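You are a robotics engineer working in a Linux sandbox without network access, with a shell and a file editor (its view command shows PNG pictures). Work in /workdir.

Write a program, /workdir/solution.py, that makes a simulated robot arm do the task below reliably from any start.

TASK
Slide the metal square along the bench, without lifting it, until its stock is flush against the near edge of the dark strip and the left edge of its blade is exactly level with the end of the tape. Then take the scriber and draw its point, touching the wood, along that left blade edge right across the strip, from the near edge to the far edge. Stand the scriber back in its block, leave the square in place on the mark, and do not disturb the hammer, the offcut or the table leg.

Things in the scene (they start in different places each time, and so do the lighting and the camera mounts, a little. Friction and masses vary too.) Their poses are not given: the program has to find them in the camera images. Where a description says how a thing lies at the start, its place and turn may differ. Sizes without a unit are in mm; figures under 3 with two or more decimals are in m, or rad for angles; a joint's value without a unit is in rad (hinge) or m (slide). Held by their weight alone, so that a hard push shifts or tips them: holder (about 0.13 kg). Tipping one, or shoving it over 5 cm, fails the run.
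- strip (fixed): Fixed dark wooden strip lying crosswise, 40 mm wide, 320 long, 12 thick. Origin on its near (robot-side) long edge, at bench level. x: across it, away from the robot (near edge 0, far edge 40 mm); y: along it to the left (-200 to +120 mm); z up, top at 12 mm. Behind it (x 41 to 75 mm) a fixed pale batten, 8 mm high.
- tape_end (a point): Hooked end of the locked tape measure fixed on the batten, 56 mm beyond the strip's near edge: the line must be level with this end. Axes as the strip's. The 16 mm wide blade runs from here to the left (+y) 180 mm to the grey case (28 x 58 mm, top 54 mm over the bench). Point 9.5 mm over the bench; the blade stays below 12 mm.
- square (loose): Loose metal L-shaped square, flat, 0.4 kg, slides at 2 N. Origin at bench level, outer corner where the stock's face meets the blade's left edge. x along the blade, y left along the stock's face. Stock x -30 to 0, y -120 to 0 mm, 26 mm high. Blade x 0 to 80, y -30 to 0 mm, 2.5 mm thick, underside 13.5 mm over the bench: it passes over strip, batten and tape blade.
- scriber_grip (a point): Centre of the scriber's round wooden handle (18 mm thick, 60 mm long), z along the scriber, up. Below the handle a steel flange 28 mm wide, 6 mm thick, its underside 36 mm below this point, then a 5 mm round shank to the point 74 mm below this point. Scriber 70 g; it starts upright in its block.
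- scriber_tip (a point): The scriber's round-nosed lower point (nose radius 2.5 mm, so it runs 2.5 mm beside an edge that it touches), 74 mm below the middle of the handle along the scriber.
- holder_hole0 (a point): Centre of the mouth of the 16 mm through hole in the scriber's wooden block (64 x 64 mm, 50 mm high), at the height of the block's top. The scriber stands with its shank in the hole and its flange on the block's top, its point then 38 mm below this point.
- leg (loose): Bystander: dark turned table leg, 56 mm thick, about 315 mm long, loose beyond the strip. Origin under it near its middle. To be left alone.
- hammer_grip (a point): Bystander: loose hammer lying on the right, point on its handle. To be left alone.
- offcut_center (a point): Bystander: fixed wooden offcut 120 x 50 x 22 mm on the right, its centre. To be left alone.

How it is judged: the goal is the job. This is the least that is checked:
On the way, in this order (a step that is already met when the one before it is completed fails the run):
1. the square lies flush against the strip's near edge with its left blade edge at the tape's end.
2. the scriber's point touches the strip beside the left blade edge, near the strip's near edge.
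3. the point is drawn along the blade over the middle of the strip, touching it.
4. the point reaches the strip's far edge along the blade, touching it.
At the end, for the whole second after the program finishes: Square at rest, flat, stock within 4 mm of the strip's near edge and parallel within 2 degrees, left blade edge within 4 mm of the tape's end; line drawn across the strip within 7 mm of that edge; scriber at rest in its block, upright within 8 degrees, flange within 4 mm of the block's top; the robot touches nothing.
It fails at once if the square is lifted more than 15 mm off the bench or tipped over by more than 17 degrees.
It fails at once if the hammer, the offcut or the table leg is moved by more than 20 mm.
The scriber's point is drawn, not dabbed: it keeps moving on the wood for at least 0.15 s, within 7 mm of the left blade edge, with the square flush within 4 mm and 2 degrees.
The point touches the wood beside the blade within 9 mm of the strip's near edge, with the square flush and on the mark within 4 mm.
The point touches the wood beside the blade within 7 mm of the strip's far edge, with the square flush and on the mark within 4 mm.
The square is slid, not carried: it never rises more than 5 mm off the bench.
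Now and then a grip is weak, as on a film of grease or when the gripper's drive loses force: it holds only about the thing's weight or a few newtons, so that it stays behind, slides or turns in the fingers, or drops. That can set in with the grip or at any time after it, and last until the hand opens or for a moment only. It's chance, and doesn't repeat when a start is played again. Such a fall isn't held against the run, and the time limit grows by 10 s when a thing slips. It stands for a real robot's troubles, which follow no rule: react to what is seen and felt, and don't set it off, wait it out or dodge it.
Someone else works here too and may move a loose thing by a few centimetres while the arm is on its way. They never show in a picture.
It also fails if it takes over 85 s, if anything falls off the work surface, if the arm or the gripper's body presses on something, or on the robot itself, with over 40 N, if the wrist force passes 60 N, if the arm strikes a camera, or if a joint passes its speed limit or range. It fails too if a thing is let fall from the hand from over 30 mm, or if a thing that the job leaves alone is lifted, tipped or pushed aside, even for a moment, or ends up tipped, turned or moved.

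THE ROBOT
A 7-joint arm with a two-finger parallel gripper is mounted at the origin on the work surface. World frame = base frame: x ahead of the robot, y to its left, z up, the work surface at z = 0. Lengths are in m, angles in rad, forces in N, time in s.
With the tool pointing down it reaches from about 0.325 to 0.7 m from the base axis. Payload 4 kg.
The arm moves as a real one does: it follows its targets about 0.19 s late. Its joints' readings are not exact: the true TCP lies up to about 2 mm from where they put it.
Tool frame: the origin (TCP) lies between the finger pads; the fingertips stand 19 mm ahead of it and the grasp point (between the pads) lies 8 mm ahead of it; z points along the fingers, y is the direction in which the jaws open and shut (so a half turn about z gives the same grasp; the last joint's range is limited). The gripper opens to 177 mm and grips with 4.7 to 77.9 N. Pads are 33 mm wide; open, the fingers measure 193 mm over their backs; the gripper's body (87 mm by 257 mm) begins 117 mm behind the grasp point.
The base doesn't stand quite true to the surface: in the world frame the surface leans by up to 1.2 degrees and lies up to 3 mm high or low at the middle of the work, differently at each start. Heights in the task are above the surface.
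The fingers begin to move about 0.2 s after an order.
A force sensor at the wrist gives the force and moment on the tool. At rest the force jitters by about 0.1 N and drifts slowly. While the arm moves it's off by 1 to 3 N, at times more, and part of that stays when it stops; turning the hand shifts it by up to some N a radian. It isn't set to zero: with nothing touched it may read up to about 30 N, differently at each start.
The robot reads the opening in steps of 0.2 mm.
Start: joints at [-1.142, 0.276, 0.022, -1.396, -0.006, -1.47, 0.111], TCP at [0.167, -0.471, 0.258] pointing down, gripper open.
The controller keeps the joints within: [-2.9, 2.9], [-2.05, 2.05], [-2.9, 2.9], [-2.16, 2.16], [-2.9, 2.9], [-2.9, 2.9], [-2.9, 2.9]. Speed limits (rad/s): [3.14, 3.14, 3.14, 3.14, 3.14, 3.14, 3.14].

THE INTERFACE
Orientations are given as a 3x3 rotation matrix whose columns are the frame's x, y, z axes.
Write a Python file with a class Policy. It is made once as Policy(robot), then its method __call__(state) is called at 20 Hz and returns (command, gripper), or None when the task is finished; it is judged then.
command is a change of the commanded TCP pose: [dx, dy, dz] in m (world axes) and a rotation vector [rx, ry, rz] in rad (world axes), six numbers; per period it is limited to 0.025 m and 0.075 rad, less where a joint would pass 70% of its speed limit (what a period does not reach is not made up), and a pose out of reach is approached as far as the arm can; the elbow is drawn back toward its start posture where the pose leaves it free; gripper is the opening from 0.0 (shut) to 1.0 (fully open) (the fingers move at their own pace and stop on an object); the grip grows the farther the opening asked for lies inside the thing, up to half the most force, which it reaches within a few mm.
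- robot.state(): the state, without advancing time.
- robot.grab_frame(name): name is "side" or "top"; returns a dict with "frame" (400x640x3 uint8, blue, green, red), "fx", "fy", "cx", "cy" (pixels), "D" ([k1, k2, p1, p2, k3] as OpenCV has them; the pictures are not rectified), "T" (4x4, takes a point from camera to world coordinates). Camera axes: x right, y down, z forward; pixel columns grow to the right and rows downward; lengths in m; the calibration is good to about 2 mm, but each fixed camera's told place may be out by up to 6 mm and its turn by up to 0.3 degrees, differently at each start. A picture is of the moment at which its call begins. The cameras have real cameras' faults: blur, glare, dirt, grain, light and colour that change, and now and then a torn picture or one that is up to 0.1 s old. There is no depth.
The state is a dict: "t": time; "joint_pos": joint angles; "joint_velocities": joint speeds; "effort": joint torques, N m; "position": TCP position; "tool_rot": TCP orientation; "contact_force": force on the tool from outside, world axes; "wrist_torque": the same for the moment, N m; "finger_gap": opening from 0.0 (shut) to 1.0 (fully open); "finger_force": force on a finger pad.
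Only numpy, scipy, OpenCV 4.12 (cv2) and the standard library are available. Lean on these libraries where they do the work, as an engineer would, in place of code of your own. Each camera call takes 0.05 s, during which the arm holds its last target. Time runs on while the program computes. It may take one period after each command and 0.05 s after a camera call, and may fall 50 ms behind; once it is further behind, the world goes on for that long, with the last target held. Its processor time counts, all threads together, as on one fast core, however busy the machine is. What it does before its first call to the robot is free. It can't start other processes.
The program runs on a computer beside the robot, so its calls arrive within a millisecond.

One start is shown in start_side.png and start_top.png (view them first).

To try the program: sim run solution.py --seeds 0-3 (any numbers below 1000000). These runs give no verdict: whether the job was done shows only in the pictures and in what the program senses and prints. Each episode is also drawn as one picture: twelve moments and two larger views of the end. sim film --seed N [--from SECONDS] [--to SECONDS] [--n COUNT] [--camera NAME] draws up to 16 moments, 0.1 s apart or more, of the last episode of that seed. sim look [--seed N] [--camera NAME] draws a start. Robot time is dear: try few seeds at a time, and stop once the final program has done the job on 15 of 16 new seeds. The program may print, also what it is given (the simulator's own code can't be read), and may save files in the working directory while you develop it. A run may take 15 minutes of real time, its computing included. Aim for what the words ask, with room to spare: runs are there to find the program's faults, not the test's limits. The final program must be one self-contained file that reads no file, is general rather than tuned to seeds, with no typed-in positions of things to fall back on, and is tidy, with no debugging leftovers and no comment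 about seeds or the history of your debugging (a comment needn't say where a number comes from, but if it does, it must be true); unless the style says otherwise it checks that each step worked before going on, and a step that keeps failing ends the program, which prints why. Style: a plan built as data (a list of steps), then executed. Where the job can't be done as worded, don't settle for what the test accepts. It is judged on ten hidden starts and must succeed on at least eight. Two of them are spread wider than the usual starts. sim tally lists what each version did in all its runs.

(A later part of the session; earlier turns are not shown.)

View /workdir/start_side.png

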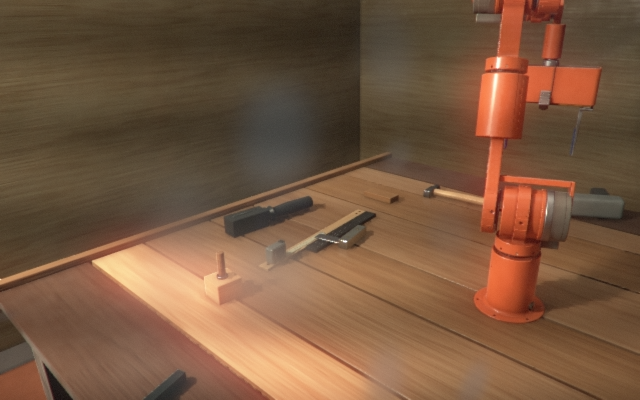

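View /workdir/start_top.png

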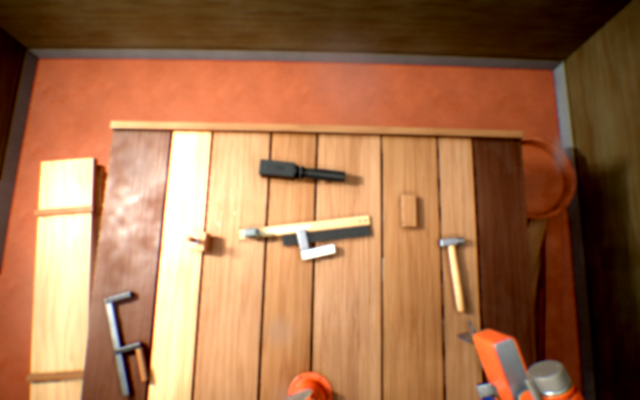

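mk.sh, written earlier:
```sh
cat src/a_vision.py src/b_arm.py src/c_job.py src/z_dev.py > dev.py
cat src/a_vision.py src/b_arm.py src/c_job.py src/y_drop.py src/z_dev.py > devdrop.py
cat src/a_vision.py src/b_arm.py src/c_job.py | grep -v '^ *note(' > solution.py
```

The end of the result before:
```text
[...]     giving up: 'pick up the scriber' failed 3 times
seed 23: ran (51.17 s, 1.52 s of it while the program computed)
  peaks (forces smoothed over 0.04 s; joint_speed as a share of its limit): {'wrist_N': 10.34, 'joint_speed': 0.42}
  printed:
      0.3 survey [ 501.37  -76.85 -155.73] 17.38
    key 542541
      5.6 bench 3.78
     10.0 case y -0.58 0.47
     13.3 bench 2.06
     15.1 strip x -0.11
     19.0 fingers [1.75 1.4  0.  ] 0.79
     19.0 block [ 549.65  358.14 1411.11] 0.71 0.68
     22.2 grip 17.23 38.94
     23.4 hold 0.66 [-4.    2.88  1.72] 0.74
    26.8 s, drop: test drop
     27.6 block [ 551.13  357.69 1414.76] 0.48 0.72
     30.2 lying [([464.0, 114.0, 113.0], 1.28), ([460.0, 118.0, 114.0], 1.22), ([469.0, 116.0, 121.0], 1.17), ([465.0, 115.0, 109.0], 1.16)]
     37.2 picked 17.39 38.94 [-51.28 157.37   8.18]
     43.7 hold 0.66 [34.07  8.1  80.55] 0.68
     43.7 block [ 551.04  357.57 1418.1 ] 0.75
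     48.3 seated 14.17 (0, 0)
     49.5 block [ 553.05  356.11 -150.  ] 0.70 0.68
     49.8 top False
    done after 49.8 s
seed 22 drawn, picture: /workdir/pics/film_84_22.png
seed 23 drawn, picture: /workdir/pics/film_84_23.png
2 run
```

```bash
cd /workdir && cat mk.sh && wc -l src/* solution.py && cat src/a_vision.py
```

```bash
cd /workdir && cat src/b_arm.py
```

```bash
cd /workdir && cat src/c_job.py; sim tally
```

```text
cat src/a_vision.py src/b_arm.py src/c_job.py src/z_dev.py > dev.py
cat src/a_vision.py src/b_arm.py src/c_job.py src/y_drop.py src/z_dev.py > devdrop.py
cat src/a_vision.py src/b_arm.py src/c_job.py | grep -v '^ *note(' > solution.py
   636 src/a_vision.py
   127 src/b_arm.py
   557 src/c_job.py
    25 src/y_drop.py
    30 src/z_dev.py
  1297 solution.py
  2672 total
"""Set a try square on the tape's mark, scribe a line along its blade, put the scriber back.

The cameras give rough poses by fitting the known shapes to picture edges. Touching the bench,
the tape case and the strip then ties pictures and arm together to about a millimetre.
The job itself is the list PLAN at the end of the file. Units are m, rad, N and s.
"""
from collections import Counter, deque, namedtuple
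from contextlib import suppress
from copy import copy
from itertools import product

import cv2
import numpy as np
from scipy.optimize import least_squares
from scipy.spatial.transform import Rotation

cv2.setNumThreads(1)

# ---------------------------------------------------------------- sizes

STRIP_WIDTH, STRIP_TOP, STRIP_RIGHT, STRIP_LEFT = 0.040, 0.012, -0.200, 0.120
TAPE_X, TAPE_LENGTH = 0.056, 0.180
CASE_WIDTH, CASE_LENGTH, CASE_TOP = 0.028, 0.058, 0.054
STOCK_WIDTH, STOCK_LENGTH, STOCK_TOP = 0.030, 0.120, 0.026
BLADE_LENGTH, BLADE_WIDTH, BLADE_UNDER, BLADE_TOP = 0.080, 0.030, 0.0135, 0.016
BLOCK_HALF, BLOCK_TOP, HOLE_RADIUS = 0.032, 0.050, 0.008
NOSE_RADIUS, FLANGE_RADIUS, HANDLE_RADIUS = 0.0025, 0.014, 0.009
SHANK_LENGTH = 0.038
MAX_GAP, FINGER_REACH, PAD_HALF, FINGER_THICK = 0.177, 0.019, 0.0165, 0.008


X, Y, Z = np.eye(3)
DOWN = np.diag([1.0, -1.0, -1.0])       # z pointing down; for the tool, jaws along y


def rotvec(rot):
    return Rotation.from_matrix(rot).as_rotvec()


def rotation(vector):
    return Rotation.from_rotvec(vector).as_matrix()


def turn(yaw):
    c, s = np.cos(yaw), np.sin(yaw)
    return np.array([[c, -s, 0], [s, c, 0], [0, 0, 1.0]])


def unit(v):
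    return v / np.linalg.norm(v, axis=-1, keepdims=True)


class Solid:
    """A convex prism: a counter-clockwise outline between two heights."""

    def __init__(self, outline, z0, z1, smooth=False):
        self.low, self.high = (np.c_[outline, np.full(len(outline), z)] for z in (z0, z1))
        self.smooth = smooth
        side = unit(np.cross(np.roll(self.low, -1, 0) - self.low, [0, 0, 1]))
        self.normals = np.vstack([side, [0, 0, -1], [0, 0, 1]])
        self.offsets = np.r_[(side * self.low).sum(1), -z0, z1]

    def moved(self, rot, shift):
        other = copy(self)
        other.low, other.high = self.low @ rot.T + shift, self.high @ rot.T + shift
        other.normals = self.normals @ rot.T
        other.offsets = self.offsets + other.normals @ shift
        return other

    def edges(self, eye):
        """The edges that face an eye."""
        front = self.normals @ eye > self.offsets
        n = len(self.low)
        for i in range(n):
            if front[i] or front[n]:
                yield self.low[i], self.low[(i + 1) % n]
            if front[i] or front[n + 1]:
                yield self.high[i], self.high[(i + 1) % n]
            if front[i] != front[i - 1 if i else n - 1] or (front[i] and not self.smooth):
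                yield self.low[i], self.high[i]

    def hides(self, points, eye):
        """Which points the solid hides from an eye."""
        outside = points @ self.normals.T - self.offsets + 2e-4
        rate = (eye - points) @ self.normals.T + 1e-12
        cross = -outside / rate
        enter = np.where(rate < 0, cross, 0).max(1)
        return np.maximum(enter, 0) < np.where(rate > 0, cross, 1).min(1)


def box(x0, x1, y0, y1, z0, z1):
    return Solid(np.array([[x0, y0], [x1, y0], [x1, y1], [x0, y1]]), z0, z1)


def rod(radius, z0, z1):
    a = np.linspace(0, 2 * np.pi, 12, endpoint=False)
    return Solid(1.02 * radius * np.c_[np.cos(a), np.sin(a)], z0, z1, smooth=True)


STRIP = [box(0, STRIP_WIDTH, STRIP_RIGHT, STRIP_LEFT, 0, STRIP_TOP),
         box(0.041, 0.075, STRIP_RIGHT, 0.280, 0, 0.008)]
CASE = [box(-CASE_WIDTH / 2, CASE_WIDTH / 2, 0, CASE_LENGTH, 0.008, CASE_TOP)]
SQUARE = [box(-STOCK_WIDTH, 0, -STOCK_LENGTH, 0, 0, STOCK_TOP),
          box(0, BLADE_LENGTH, -BLADE_WIDTH, 0, BLADE_TOP - 0.001, BLADE_TOP)]
BLOCK = [box(-BLOCK_HALF, BLOCK_HALF, -BLOCK_HALF, BLOCK_HALF, 0, BLOCK_TOP)]
HOLE = [rod(HOLE_RADIUS, BLOCK_TOP, BLOCK_TOP + 1e-4)]


# The scriber's own frame lies in the flange's underside, with z toward the point.
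HANDLE, FLANGE, SHANK = rod(HANDLE_RADIUS, -0.066, -0.006), rod(FLANGE_RADIUS, -0.006, 0), rod(NOSE_RADIUS, 0, SHANK_LENGTH)
STANDING_SCRIBER = [part.moved(DOWN, BLOCK_TOP * Z) for part in (HANDLE, FLANGE)]
LYING_PITCH = 0.08          # resting on the flange's rim and the handle's end
LYING_SCRIBER = [part.moved(rotation((np.pi / 2 - LYING_PITCH) * Y), FLANGE_RADIUS * Z) for part in (HANDLE, FLANGE, SHANK)]


def hand_solids(gap):
    """Fingers and gripper body in the tool frame, a little oversize, for what they hide."""
    inner, outer, half = gap / 2 - 0.001, gap / 2 + FINGER_THICK + 0.003, PAD_HALF + 0.003
    tip = FINGER_REACH + 0.002
    return [box(-half, half, inner, outer, -0.11, tip), box(-half, half, -outer, -inner, -0.11, tip),
            box(-0.05, 0.05, -0.135, 0.135, -0.4, -0.1)]


# ---------------------------------------------------------------- geometry of bench and cameras

Frame = namedtuple("Frame", "origin rot")


def to_world(frame, points):
    return np.asarray(points) @ frame.rot.T + frame.origin


def to_local(frame, points):
    return (np.asarray(points) - frame.origin) @ frame.rot


class Bench:
    """The work surface: its height at the middle of the work and its two slopes."""

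    MIDDLE = np.array([0.5, 0.0])

    def __init__(self, height, slope_x, slope_y):
        self.height, self.slope = height, np.array([slope_x, slope_y])
        self.normal = unit(np.r_[-self.slope, 1])
        x = unit(np.array([1, 0, slope_x]))
        self.rot = np.column_stack([x, np.cross(self.normal, x), self.normal])

    def place(self, poses, points):
        """World positions (poses x points x 3) of a thing's points for poses (x, y, yaw)."""
        poses, points = np.atleast_2d(poses), np.atleast_2d(points)
        c, s = np.cos(poses[:, 2:3]), np.sin(poses[:, 2:3])
        px, py, pz = points.T
        x, y = poses[:, :1] + c * px - s * py, poses[:, 1:2] + s * px + c * py
        sx, sy = self.slope
        z = self.height + sx * (x - self.MIDDLE[0]) + sy * (y - self.MIDDLE[1]) + pz
        return np.stack([x - sx * pz, y - sy * pz, z], -1)

    def frame(self, pose):
        return Frame(self.place(pose, np.zeros(3))[0, 0], self.rot @ turn(pose[2]))


class Camera:
    """A camera as told, corrected by a small shift and turn."""

    def __init__(self, told, error):
        self.told = told
        self.eye = told["T"][:3, 3] + error[:3]
        self.rot = cv2.Rodrigues(error[3:])[0] @ told["T"][:3, :3]

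    def project(self, points):
        q = self.rot.T @ (points.reshape(-1, 3) - self.eye).T
        x, y = q[0] / q[2], q[1] / q[2]
        k1, k2, p1, p2, k3 = map(float, self.told["D"])
        r = x * x + y * y
        k = 1 + r * (k1 + r * (k2 + r * k3))
        u = self.told["fx"] * (x * k + 2 * p1 * x * y + p2 * (r + 2 * x * x)) + self.told["cx"]
        v = self.told["fy"] * (y * k + 2 * p2 * x * y + p1 * (r + 2 * y * y)) + self.told["cy"]
        return np.stack([u, v], -1).reshape(points.shape[:-1] + (2,))


def sample(image, pixels):
    return cv2.remap(image, np.asarray(pixels, np.float32), None, cv2.INTER_LINEAR,
                     borderMode=cv2.BORDER_REPLICATE)


class Picture:
    """Several frames of one camera merged, with the maps that the fits work on."""

    def __init__(self, frames):
        stack = [f["frame"].astype(np.float32) for f in frames]
        level = np.mean([f[::8, ::8].mean() for f in stack])
        a, b, c = (f * (level / f[::8, ::8].mean()) for f in stack)
        self.image = np.maximum(np.minimum(a, b), np.minimum(np.maximum(a, b), c))   # median
        log = np.log(self.image + 8)
        self.brightness = log.mean(2)
        self.greyness = log[..., 0] - log[..., 2]
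        contrast = self.image / (cv2.blur(self.image.mean(2), (41, 41))[..., None] + 15)
        self.gradients = {}
        for fine, zoom, blur in ((False, 1, 1.1), (True, 2, 0.9)):
            image = cv2.resize(contrast, None, fx=zoom, fy=zoom, interpolation=cv2.INTER_CUBIC)
            image = cv2.GaussianBlur(image, (0, 0), blur)
            self.gradients[fine] = zoom, [cv2.Sobel(image, -1, dx, 1 - dx, scale=zoom / 8) for dx in (1, 0)]


# ---------------------------------------------------------------- fitting shapes to pictures

class Outline:
    """The visible edges of a shape near a pose, cut into short pieces and scored on a picture."""

    PIECE_PIXELS, PIECE_POINTS, HALF_SCORE = 6, 3, 0.06

    def __init__(self, camera, picture, solids, frame, blockers=()):
        self.camera, self.picture = camera, picture
        eye = to_local(frame, camera.eye)
        ends = np.array([edge for solid in solids for edge in solid.edges(eye)])
        along = np.diff(camera.project(to_world(frame, ends)), axis=1)[:, 0]
        length = np.linalg.norm(along, axis=1) + 1e-6
        count = np.ceil(length / self.PIECE_PIXELS).astype(int)
        share = np.concatenate([(np.arange(n * self.PIECE_POINTS) + 0.5) / (n * self.PIECE_POINTS) for n in count])
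        edge = np.repeat(np.arange(len(ends)), count * self.PIECE_POINTS)
        points = ends[edge, 0] + share[:, None] * (ends[edge, 1] - ends[edge, 0])

        def unhidden(others, at):
            local, its_eye = to_local(at, to_world(frame, points)), to_local(at, camera.eye)
            hidden = np.any([solid.hides(local, its_eye) for solid in others], 0)
            return ~hidden.reshape(-1, self.PIECE_POINTS).any(1)

        facing = unhidden(solids, frame)
        keep = np.all([facing, *(unhidden(*blocker) for blocker in blockers)], 0)
        edge = edge[::self.PIECE_POINTS][keep]
        self.points = points.reshape(-1, self.PIECE_POINTS, 3)[keep].reshape(-1, 3)
        self.across = (along[edge, ::-1] * [1, -1] / length[edge, None]).astype(np.float32)
        self.visible_share = keep.sum() / facing.sum()
        self.weight = (length / count / np.sqrt(np.maximum(length, 12)))[edge]   # short edges count too

    def score(self, world_points, fine=True, turns=0.0):
        """Edge support from 0 to 1 for each placing of the outline's points."""
        if not len(self.weight):
            return np.zeros(len(world_points))
        zoom, gradients = self.picture.gradients[fine]
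        pixels = (self.camera.project(world_points) + 0.5) * zoom - 0.5
        shape = (len(world_points), -1, self.PIECE_POINTS, 3)
        gx, gy = (sum(np.moveaxis(sample(g, pixels).reshape(shape), 2, 0)) / self.PIECE_POINTS for g in gradients)
        ax, ay = self.across.T[..., None]
        c, s = (np.float32(f(np.reshape(turns, (-1, 1, 1)))) for f in (np.cos, np.sin))
        nx, ny = c * ax - s * ay, s * ax + c * ay
        across, along = (np.sqrt(np.einsum("ijk,ijk->ij", g, g)) for g in (gx * nx + gy * ny, gy * nx - gx * ny))
        strength = np.maximum(across - 0.5 * along, 0)
        return (strength / (strength + self.HALF_SCORE)) @ self.weight / self.weight.sum()


def grid(centre, spans, steps):
    axes = [c + np.arange(-round(span / step), round(span / step) + 1) * step
            for c, span, step in zip(centre, spans, steps)]
    return np.stack(np.meshgrid(*axes, indexing="ij"), -1).reshape(-1, len(axes))


def climb(score, start, steps, levels, axes=np.eye(3)):
    """Pattern search for the maximum of a batched score; returns the place and its score."""
    best, steps = np.array(start, float), np.array(steps, float)
    moves = np.array(list(product(*[(0, -1, 1) if step else (0,) for step in steps])))
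    for _ in range(levels):
        for _ in range(8):
            trials = best + (moves * steps) @ axes.T
            values = score(trials)
            best = trials[values.argmax()]
            if values.argmax() == 0:
                break
        steps /= 2
    return best, float(values.max())


def peaks(poses, values, count, apart):
    """The best few poses that lie some distance from each other."""
    values = values.copy()
    for _ in range(count):
        if values.max() == -np.inf:
            return
        best = poses[values.argmax()]
        yield best
        values[np.linalg.norm(poses[:, :2] - best[:2], axis=1) < apart] = -np.inf


def patch(x0, x1, y0, y1, z, step=0.012):
    """Points spread over a level rectangle."""
    xs, ys = (a + (np.arange(n) + 0.5) * (b - a) / n for a, b, n in
              ((x0, x1, max(1, round((x1 - x0) / step))), (y0, y1, max(1, round((y1 - y0) / step)))))
    return np.array([(x, y, z) for x in xs for y in ys])


Fit = namedtuple("Fit", "pose score")


class View:
    """One camera's picture together with the present calibration."""

    def __init__(self, camera, picture, bench, blockers=()):
        self.camera, self.picture, self.bench, self.blockers = camera, picture, bench, list(blockers)

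    def scorer(self, solids, pose, blockers=(), fine=True):
        outline = Outline(self.camera, self.picture, solids, self.bench.frame(pose), self.blockers + list(blockers))
        return lambda poses: outline.score(self.bench.place(poses, outline.points), fine)

    def refine(self, solids, pose, steps, blockers=()):
        pose, _ = climb(self.scorer(solids, pose, blockers, fine=False), pose, steps, 2, turn(pose[2]))
        return Fit(*climb(self.scorer(solids, pose, blockers), pose, np.array(steps) / 3, 4, turn(pose[2])))

    def scan(self, solids, pose, spans, steps, blockers=()):
        """The best pose on a grid laid along the thing's own axes."""
        poses = pose + grid((0, 0, 0), spans, steps) @ turn(pose[2]).T
        return poses[self.scorer(solids, pose, blockers, fine=False)(poses).argmax()]

    def mean(self, channel, poses, points):
        return sample(channel, self.camera.project(self.bench.place(poses, points))).mean(1)

    def search(self, response, channels, centre, spans, step, yaws, reach):
        """Poses over a region and the responses to them.

        The response is called with a function that gives, for the whole region at once, the
        mean of a picture channel over a rectangle (x0, x1, y0, y1, z) of the sought thing.
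        """
        margin = round(reach / step)
        nx, ny = (2 * round(span / step) + 1 for span in spans)
        poses, values = [], []
        for yaw in yaws:
            cells = grid((0, 0, 0), (spans[0] + margin * step, spans[1] + margin * step, 0), (step, step, 1))
            cells = cells @ turn(yaw).T + [*centre, yaw]
            shape, maps = (nx + 2 * margin, ny + 2 * margin), {}

            def mean(channel, x0, x1, y0, y1, z):
                if (channel, z) not in maps:
                    pixels = self.camera.project(self.bench.place(cells, [0, 0, z])).reshape(*shape, 2)
< truncated lines 343-371 >
... mean("metal", *area, STOCK_TOP)
    total = 0
    for y in np.arange(-STOCK_LENGTH, -0.01, 0.04):
        total += metal(-0.028, -0.002, y, y + 0.04) - metal(-0.06, -0.036, y, y + 0.04)
    total += 0.5 * (metal(-0.028, -0.002, -0.024, 0) - metal(-0.028, -0.002, 0.004, 0.028))
    total += 0.5 * (metal(-0.028, -0.002, -0.12, -0.096) - metal(-0.028, -0.002, -0.148, -0.124))
    return total + 0.5 * (metal(0.002, 0.03, -0.028, -0.002) - metal(0.002, 0.03, 0.012, 0.036))


def best_fit(fits):
    return max(fits, key=lambda fit: fit.score)


def fit_strip(view, pose, span, blockers=()):
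    pose = view.scan(STRIP, pose, (span, 0, 0.03), (0.003, 1, 0.015), blockers)
    pose = view.refine(STRIP, pose, (0.002, 0, 0.008), blockers).pose
    pose = view.scan(STRIP, pose, (0, span + 0.01, 0), (1, 0.002, 1), blockers)
    return view.refine(STRIP, pose, (0.001, 0.002, 0.004), blockers)


def find_strip(top, side):
    """The strip's fit in each view."""
    poses, values = top.search(strip_response, {"brightness": top.picture.brightness}, (0.54, 0.0), (0.24, 0.28),
                               0.008, np.arange(-0.6, 0.61, 0.06), 0.25)
    above = [fit_strip(top, pose, 0.012) for pose in peaks(poses, values, 3, 0.06)]
    pairs = [(fit, fit_strip(side, fit.pose, 0.03)) for fit in above]
    return max(pairs, key=lambda pair: pair[0].score + pair[1].score)


def case_poses(strip_pose, marks):
    """Poses of the tape case for places of the tape's end along the strip."""
    marks = np.atleast_1d(marks)
    return strip_pose + np.c_[np.full(len(marks), TAPE_X), marks + TAPE_LENGTH, 0 * marks] @ turn(strip_pose[2]).T


def case_scores(view, strip_pose, marks):
    """How well a grey box on the batten fits a view, for each place of the tape's end."""
    poses = case_poses(strip_pose, marks)
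    lid = patch(-0.01, 0.01, 0.004, CASE_LENGTH - 0.004, CASE_TOP, 0.007)
    beside = np.vstack([lid + [0, shift, 0] for shift in (-CASE_LENGTH, CASE_LENGTH)])
    grey = view.mean(view.picture.greyness, poses, lid) - view.mean(view.picture.greyness, poses, beside)
    return view.scorer(CASE, poses[len(poses) // 2])(poses) + 0.5 * grey


def find_case(view, strip_pose, mark, span):
    marks = mark + np.arange(-span, span, 0.002)
    pose = case_poses(strip_pose, marks[case_scores(view, strip_pose, marks).argmax()])[0]
    return view.refine(CASE, pose, (0.002, 0.002, 0))


def find_square(view, strip_pose, last=None):
    """The square's fit, searched for by colour on the near side of the strip, and by edges near its last pose."""
    strip, picture = view.bench.frame(strip_pose), view.picture

    def typical(channel, x0, x1, z):
        points = to_world(strip, patch(x0, x1, STRIP_RIGHT, STRIP_LEFT, z))
        return np.median(sample(channel, view.camera.project(points)[None]))

    def in_strip(poses):
        corners = to_local(strip, view.bench.place(poses, [[0, 0, 0], [0, 0.03 - STOCK_LENGTH, 0]]))
        return corners[..., 0].max(1) > 0.012

    dark, wood = typical(picture.brightness, 0.008, 0.032, STRIP_TOP), typical(picture.brightness, -0.15, 0, 0)
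    metal = (picture.greyness - typical(picture.greyness, -0.15, 0, 0)) * np.clip(
        3 * (picture.brightness - dark) / (wood - dark) - 0.6, 0, 1)
    poses, values = view.search(square_response, {"metal": metal}, to_world(strip, [-0.065, -0.03, 0])[:2],
                                (0.084, 0.184), 0.004, strip_pose[2] + np.arange(-0.7, 0.71, 0.1), 0.155)
    keep = values > 0.6 * values.max()
    poses, values = poses[keep], np.where(in_strip(poses[keep]), 0, values[keep])
    starts, blockers = list(peaks(poses, values, 4, 0.012)), [(STRIP, strip)]
    if last is not None:
        for yaw in np.arange(-0.3, 0.31, 0.1):
            poses = last + grid((0, 0, yaw), (0.048, 0.048, 0), (0.004, 0.006, 1)) @ turn(last[2]).T
            values = view.scorer(SQUARE, last + yaw * Z, blockers, fine=False)(poses)
            starts.append(poses[np.where(in_strip(poses), 0, values).argmax()])
    fits = [view.refine(SQUARE, pose, (0.003, 0.004, 0.04), blockers) for pose in starts]
    return best_fit(Fit(fit.pose, 0.0) if in_strip(fit.pose)[0] else fit for fit in fits)


def agree(views, solids, fits, blockers=()):
    """Of the fits that the views came to on their own, the one that they support best together."""
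    joint = []
    for fit in fits:
        each = [view.refine(solids, view.scan(solids, fit.pose, (0.012, 0.012, 0), (0.003, 0.003, 1), blockers),
                            (0.002, 0.002, 0.03), blockers) for view in views]
        weights = [one.score ** 2 + 1e-9 for one in each]
        joint.append(Fit(np.average([one.pose for one in each], 0, weights), np.mean([one.score for one in each])))
    return best_fit(joint)


def block_starts(view, centre, span, extras, turns):
    """For each of some turns of the block, its best place on a grid."""
    places = grid((*centre, 0), (span, span, 0), (0.004, 0.004, 1))
    for yaw in np.arange(turns) * np.pi / 2 / turns:
        values = view.scorer(BLOCK + extras, (*centre, yaw), fine=False)(places + yaw * Z)
        yield Fit(places[values.argmax()] + yaw * Z, values.max())


def find_block(view, centre, span, extras):
    """The block's fit, together with what shows on its top: the scriber or the hole."""
    starts = sorted(block_starts(view, centre, span, extras, 8), key=lambda fit: -fit.score)[:3]
    return best_fit(view.refine(BLOCK + extras, fit.pose, (0.003, 0.003, 0.08)) for fit in starts)


def find_standing_scriber(view, centre, spans):
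    """Search by edges, and by colour for a grey flange under a redder handle; then fit scriber and block."""
    poses = grid((*centre, 0), (*spans, 0), (0.004, 0.004, 1))
    toward = unit(np.r_[view.camera.eye[:2] - centre, 0])
    sideways = np.cross(toward, Z)

    def mean(channel, spots):
        return view.mean(channel, poses, np.array([a * toward + b * sideways + z * Z for a, b, z in spots]))

    flange = [(0.012, 0, 0.053), (0.009, 0.008, 0.053), (0.009, -0.008, 0.053)]
    handle = [(0.008, 0, z) for z in (0.066, 0.08, 0.095)]
    top = [(0.027, 0, BLOCK_TOP), (0.005, 0.024, BLOCK_TOP), (0.005, -0.024, BLOCK_TOP)]
    grey, light = view.picture.greyness, view.picture.brightness
    colour = (mean(grey, flange) - np.maximum(mean(grey, handle), mean(grey, top))
              + np.minimum(mean(light, top) - np.maximum(mean(light, handle), mean(light, flange)), 0.25))
    wood = np.median(mean(light, top))

    def not_wooden(poses):
        """A penalty where dark things show in place of the block's pale top and the handle."""
        spots = np.array([a * toward + b * sideways + z * Z for a, b, z in top + handle + [(0.032, 0, 0.025)]])
        seen = sample(light, view.camera.project(view.bench.place(poses * [1, 1, 0], spots)))
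        return 0.6 * np.maximum(wood - seen - np.repeat([0.1, 0.5, 0.5], [3, 3, 1]), 0).mean(1)

    places = [np.r_[centre, 0], *peaks(poses, colour, 4, 0.03)]
    poses = grid((*centre, 0), (*spans, 0), (0.006, 0.006, 1))
    places += peaks(poses, view.scorer(STANDING_SCRIBER, (*centre, 0), fine=False)(poses) - not_wooden(poses), 6, 0.03)
    rough = [best_fit(block_starts(view, place[:2], 0.008, STANDING_SCRIBER, 4)) for place in places]
    poses = np.array([fit.pose for fit in rough])
    fits = [find_block(view, pose[:2], 0.008, STANDING_SCRIBER)
            for pose in peaks(poses, [fit.score for fit in rough] - not_wooden(poses), 2, 0.01)]
    return max(fits, key=lambda fit: fit.score - not_wooden(fit.pose)[0])


def find_lying_scriber(views, before, ignore, centre, spans):
    """The fallen scriber's flange and the heading of its point, from steel that was not there before."""
    gains = []
    for view, old in zip(views, before):
        gain = cv2.GaussianBlur(view.picture.greyness - old.greyness, (0, 0), 0.8)
        gain = (gain - cv2.blur(gain, (31, 31))) * np.clip(np.minimum(old.image[..., 2], view.picture.image[..., 2]) / 60, 0, 1)
        for solids, frame in ignore:
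            for solid in solids:
                corners = view.camera.project(to_world(frame, np.vstack([solid.low, solid.high])))
                hull = cv2.convexHull(np.round(corners).astype(np.int32))
                cv2.fillConvexPoly(gain, hull, 0)
                cv2.polylines(gain, [hull], True, 0, 4)
        gains.append(np.clip(gain, 0, 0.6))

    def steel(poses, points):
        return sum(np.sqrt(view.mean(gain, poses, points) + 0.01) for view, gain in zip(views, gains))

    flange = np.array([[0, y, FLANGE_RADIUS] for y in (-0.009, 0, 0.009)])
    shank = np.array([[x, 0, FLANGE_RADIUS] for x in (0.012, 0.02, 0.028, 0.035)])
    places = grid((*centre, 0), (*spans, 0), (0.005, 0.005, 1))
    fits = []
    for place in peaks(places, steel(places, flange), 5, 0.02):
        poses = grid(place, (0.012, 0.012, np.pi), (0.003, 0.003, np.pi / 16))
        values = steel(poses, flange) + steel(poses, shank) - 0.5 * steel(poses, shank * [-1.5, 1, 1])
        for pose in peaks(poses, values, 2, 0.008):
            each = [view.refine(LYING_SCRIBER, pose, (0.003, 0.003, 0.08)) for view in views]
            weights = [fit.score ** 2 + 1e-9 for fit in each]
            colour = steel(pose, flange)[0] + steel(pose, shank)[0]
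            fits.append(Fit(np.average([fit.pose for fit in each], 0, weights),
                            np.mean([fit.score for fit in each]) + 0.3 * colour))
    note("lying", [(np.round(f.pose * [1e3, 1e3, 57.3]).tolist(), round(float(f.score), 2)) for f in sorted(fits, key=lambda f: -f.score)[:4]])
    return best_fit(fits)


def find_fingers(view, fingertips, gap):
    """Where the open fingers appear to be: the fit's pose is a world point for the fingertips."""
    inner, outer = gap / 2, gap / 2 + FINGER_THICK
    half, root, end = 0.0145, -0.07, -0.0017        # in pictures the fingers look a little narrower and shorter
    solids = [box(-half, half, inner, outer, root, end), box(-half, half, -outer, -inner, root, end)]
    cut = box(-0.1, 0.1, -0.1, 0.1, root - 0.001, root + 0.001)     # hides the edges where the model is cut off
    outline = Outline(view.camera, view.picture, solids, fingertips, [([cut], fingertips)])
    points = to_world(fingertips, outline.points)
    shifts = grid((0, 0, 0), (0.007, 0.007, 0), (0.00035, 0.00035, 1)) @ view.camera.rot.T
    values = outline.score(points + shifts[:, None])
    return Fit(fingertips.origin + shifts[values.argmax()], values.max())


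Hold = namedtuple("Hold", "x z tilt")
Hold.__doc__ = "A held scriber: its flange's underside from the fingertips (tool x, z), its turn about tool y."


def scriber_axis(tilt):
    """The direction from flange to point, in the tool frame."""
    return np.stack([np.sin(tilt), 0 * tilt, np.cos(tilt)], -1)


def find_hold(view, fingertips, expected):
    """The best fit of the shank and flange that show below the fingers, and the score of the expected hold."""
    frame = Frame(to_world(fingertips, [expected.x, 0, expected.z]),
                  fingertips.rot @ rotation(expected.tilt * Y))
    outline = Outline(view.camera, view.picture, [SHANK, FLANGE], frame, view.blockers)
    px, py, pz = outline.points.T

    def score(holds, fine=True):
        x, z, tilt = holds.T[..., None]
        c, s = np.cos(tilt), np.sin(tilt)
        local = np.stack([x + c * px + s * pz, py + 0 * x, z - s * px + c * pz], -1)
        return outline.score(to_world(fingertips, local), fine, (tilt[:, 0] - expected.tilt) * (fingertips.rot[:, 1] @ view.camera.rot[:, 2]))

    near = grid(expected, (0.006, 0.004, 0.06), (0.001, 0.001, 0.02))
    wide = grid(np.add(expected, (0, 0.02 * np.cos(expected.tilt), 0)), (0.016, 0.026, 0.6), (0.002, 0.002, 0.06))
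    near_values = score(near)
    starts = near[near_values.argmax()], wide[score(wide).argmax()]
    best = best_fit(Fit(*climb(score, start, (0.001, 0.001, 0.03), 3)) for start in starts)
    note("hold", near_values.max(), best.pose * [1e3, 1e3, 57.3], best.score)
    return Fit(Hold(*best.pose), best.score), near_values.max()


class Calibration:
    """Least-squares estimate of the cameras' errors, the bench, the strip and the tape's end."""

    PRIOR = np.r_[[0.0035] * 3, [0.003] * 3, [0.0035] * 3, [0.003] * 3, 0.002, 0.011, 0.011, [1] * 4]
    PIXEL_NOISE = {"top": 0.4, "side": 0.3}
    TOUCH_NOISE = 0.0003
    STRIP_MIDDLE = np.array([0.02, -0.04, STRIP_TOP])
    CASE_MIDDLE = np.array([0, CASE_LENGTH / 2, CASE_TOP - 0.015])

    def __init__(self, told):
        self.told = told
        self.sightings = {}
        self.touches = {}
        self.adopt(np.zeros(len(self.PRIOR)))

    def adopt(self, values):
        self.values = values
        self.cameras = {"top": Camera(self.told["top"], values[:6]), "side": Camera(self.told["side"], values[6:12])}
        self.bench = Bench(*values[12:15])
        self.strip_pose, self.mark = values[15:18], values[18]
        self.strip = self.bench.frame(self.strip_pose)

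    def strip_in_picture(self, name, pose):
        points = self.STRIP_MIDDLE + np.outer([0, -0.1, 0.1], [0, 1, 0])
        return self.cameras[name].project(self.bench.place(pose, points)[0])

    def saw_strip(self, name, pose):
        middle, right, left = self.strip_in_picture(name, pose)
        along = unit(left - right)
        across = along[::-1] * [1, -1]

        def misfit():
            now = self.strip_in_picture(name, self.strip_pose)
            return np.array([(now[0] - middle) @ along / 2, (now[0] - middle) @ across, (now[2] - now[1]) @ across])
        self.sightings[name, "strip"] = misfit

    def saw_case(self, name, pose):
        def pixel(at):
            return self.cameras[name].project(self.bench.place(at, self.CASE_MIDDLE))[0, 0]
        seen = pixel(pose)
        self.sightings[name, "case"] = lambda: (pixel(case_poses(self.strip_pose, self.mark)) - seen) / 2

    def saw_fingers(self, name, spot, point, apparent):
        seen = self.cameras[name].project(apparent)
        self.sightings[name, spot] = lambda: (self.cameras[name].project(point) - seen) / 1.3
        self.solve()

    def touched(self, what, point, axis, value):
        """A world point was felt to have this coordinate in the strip's frame (y counts from the mark)."""
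        self.touches[what] = point, axis, value
        self.solve()

    def solve(self):
        def residuals(scaled):
            self.adopt(scaled * self.PRIOR)
            felt = [(to_local(self.strip, point) - [0, self.mark, 0])[axis] - value
                    for point, axis, value in self.touches.values()]
            seen = [misfit() / self.PIXEL_NOISE[name] for (name, _), misfit in self.sightings.items()]
            return np.concatenate([scaled, np.array(felt) / self.TOUCH_NOISE, *seen])
        result = least_squares(residuals, self.values / self.PRIOR, method="lm", xtol=1e-4, ftol=1e-3)
        self.adopt(result.x * self.PRIOR)
```

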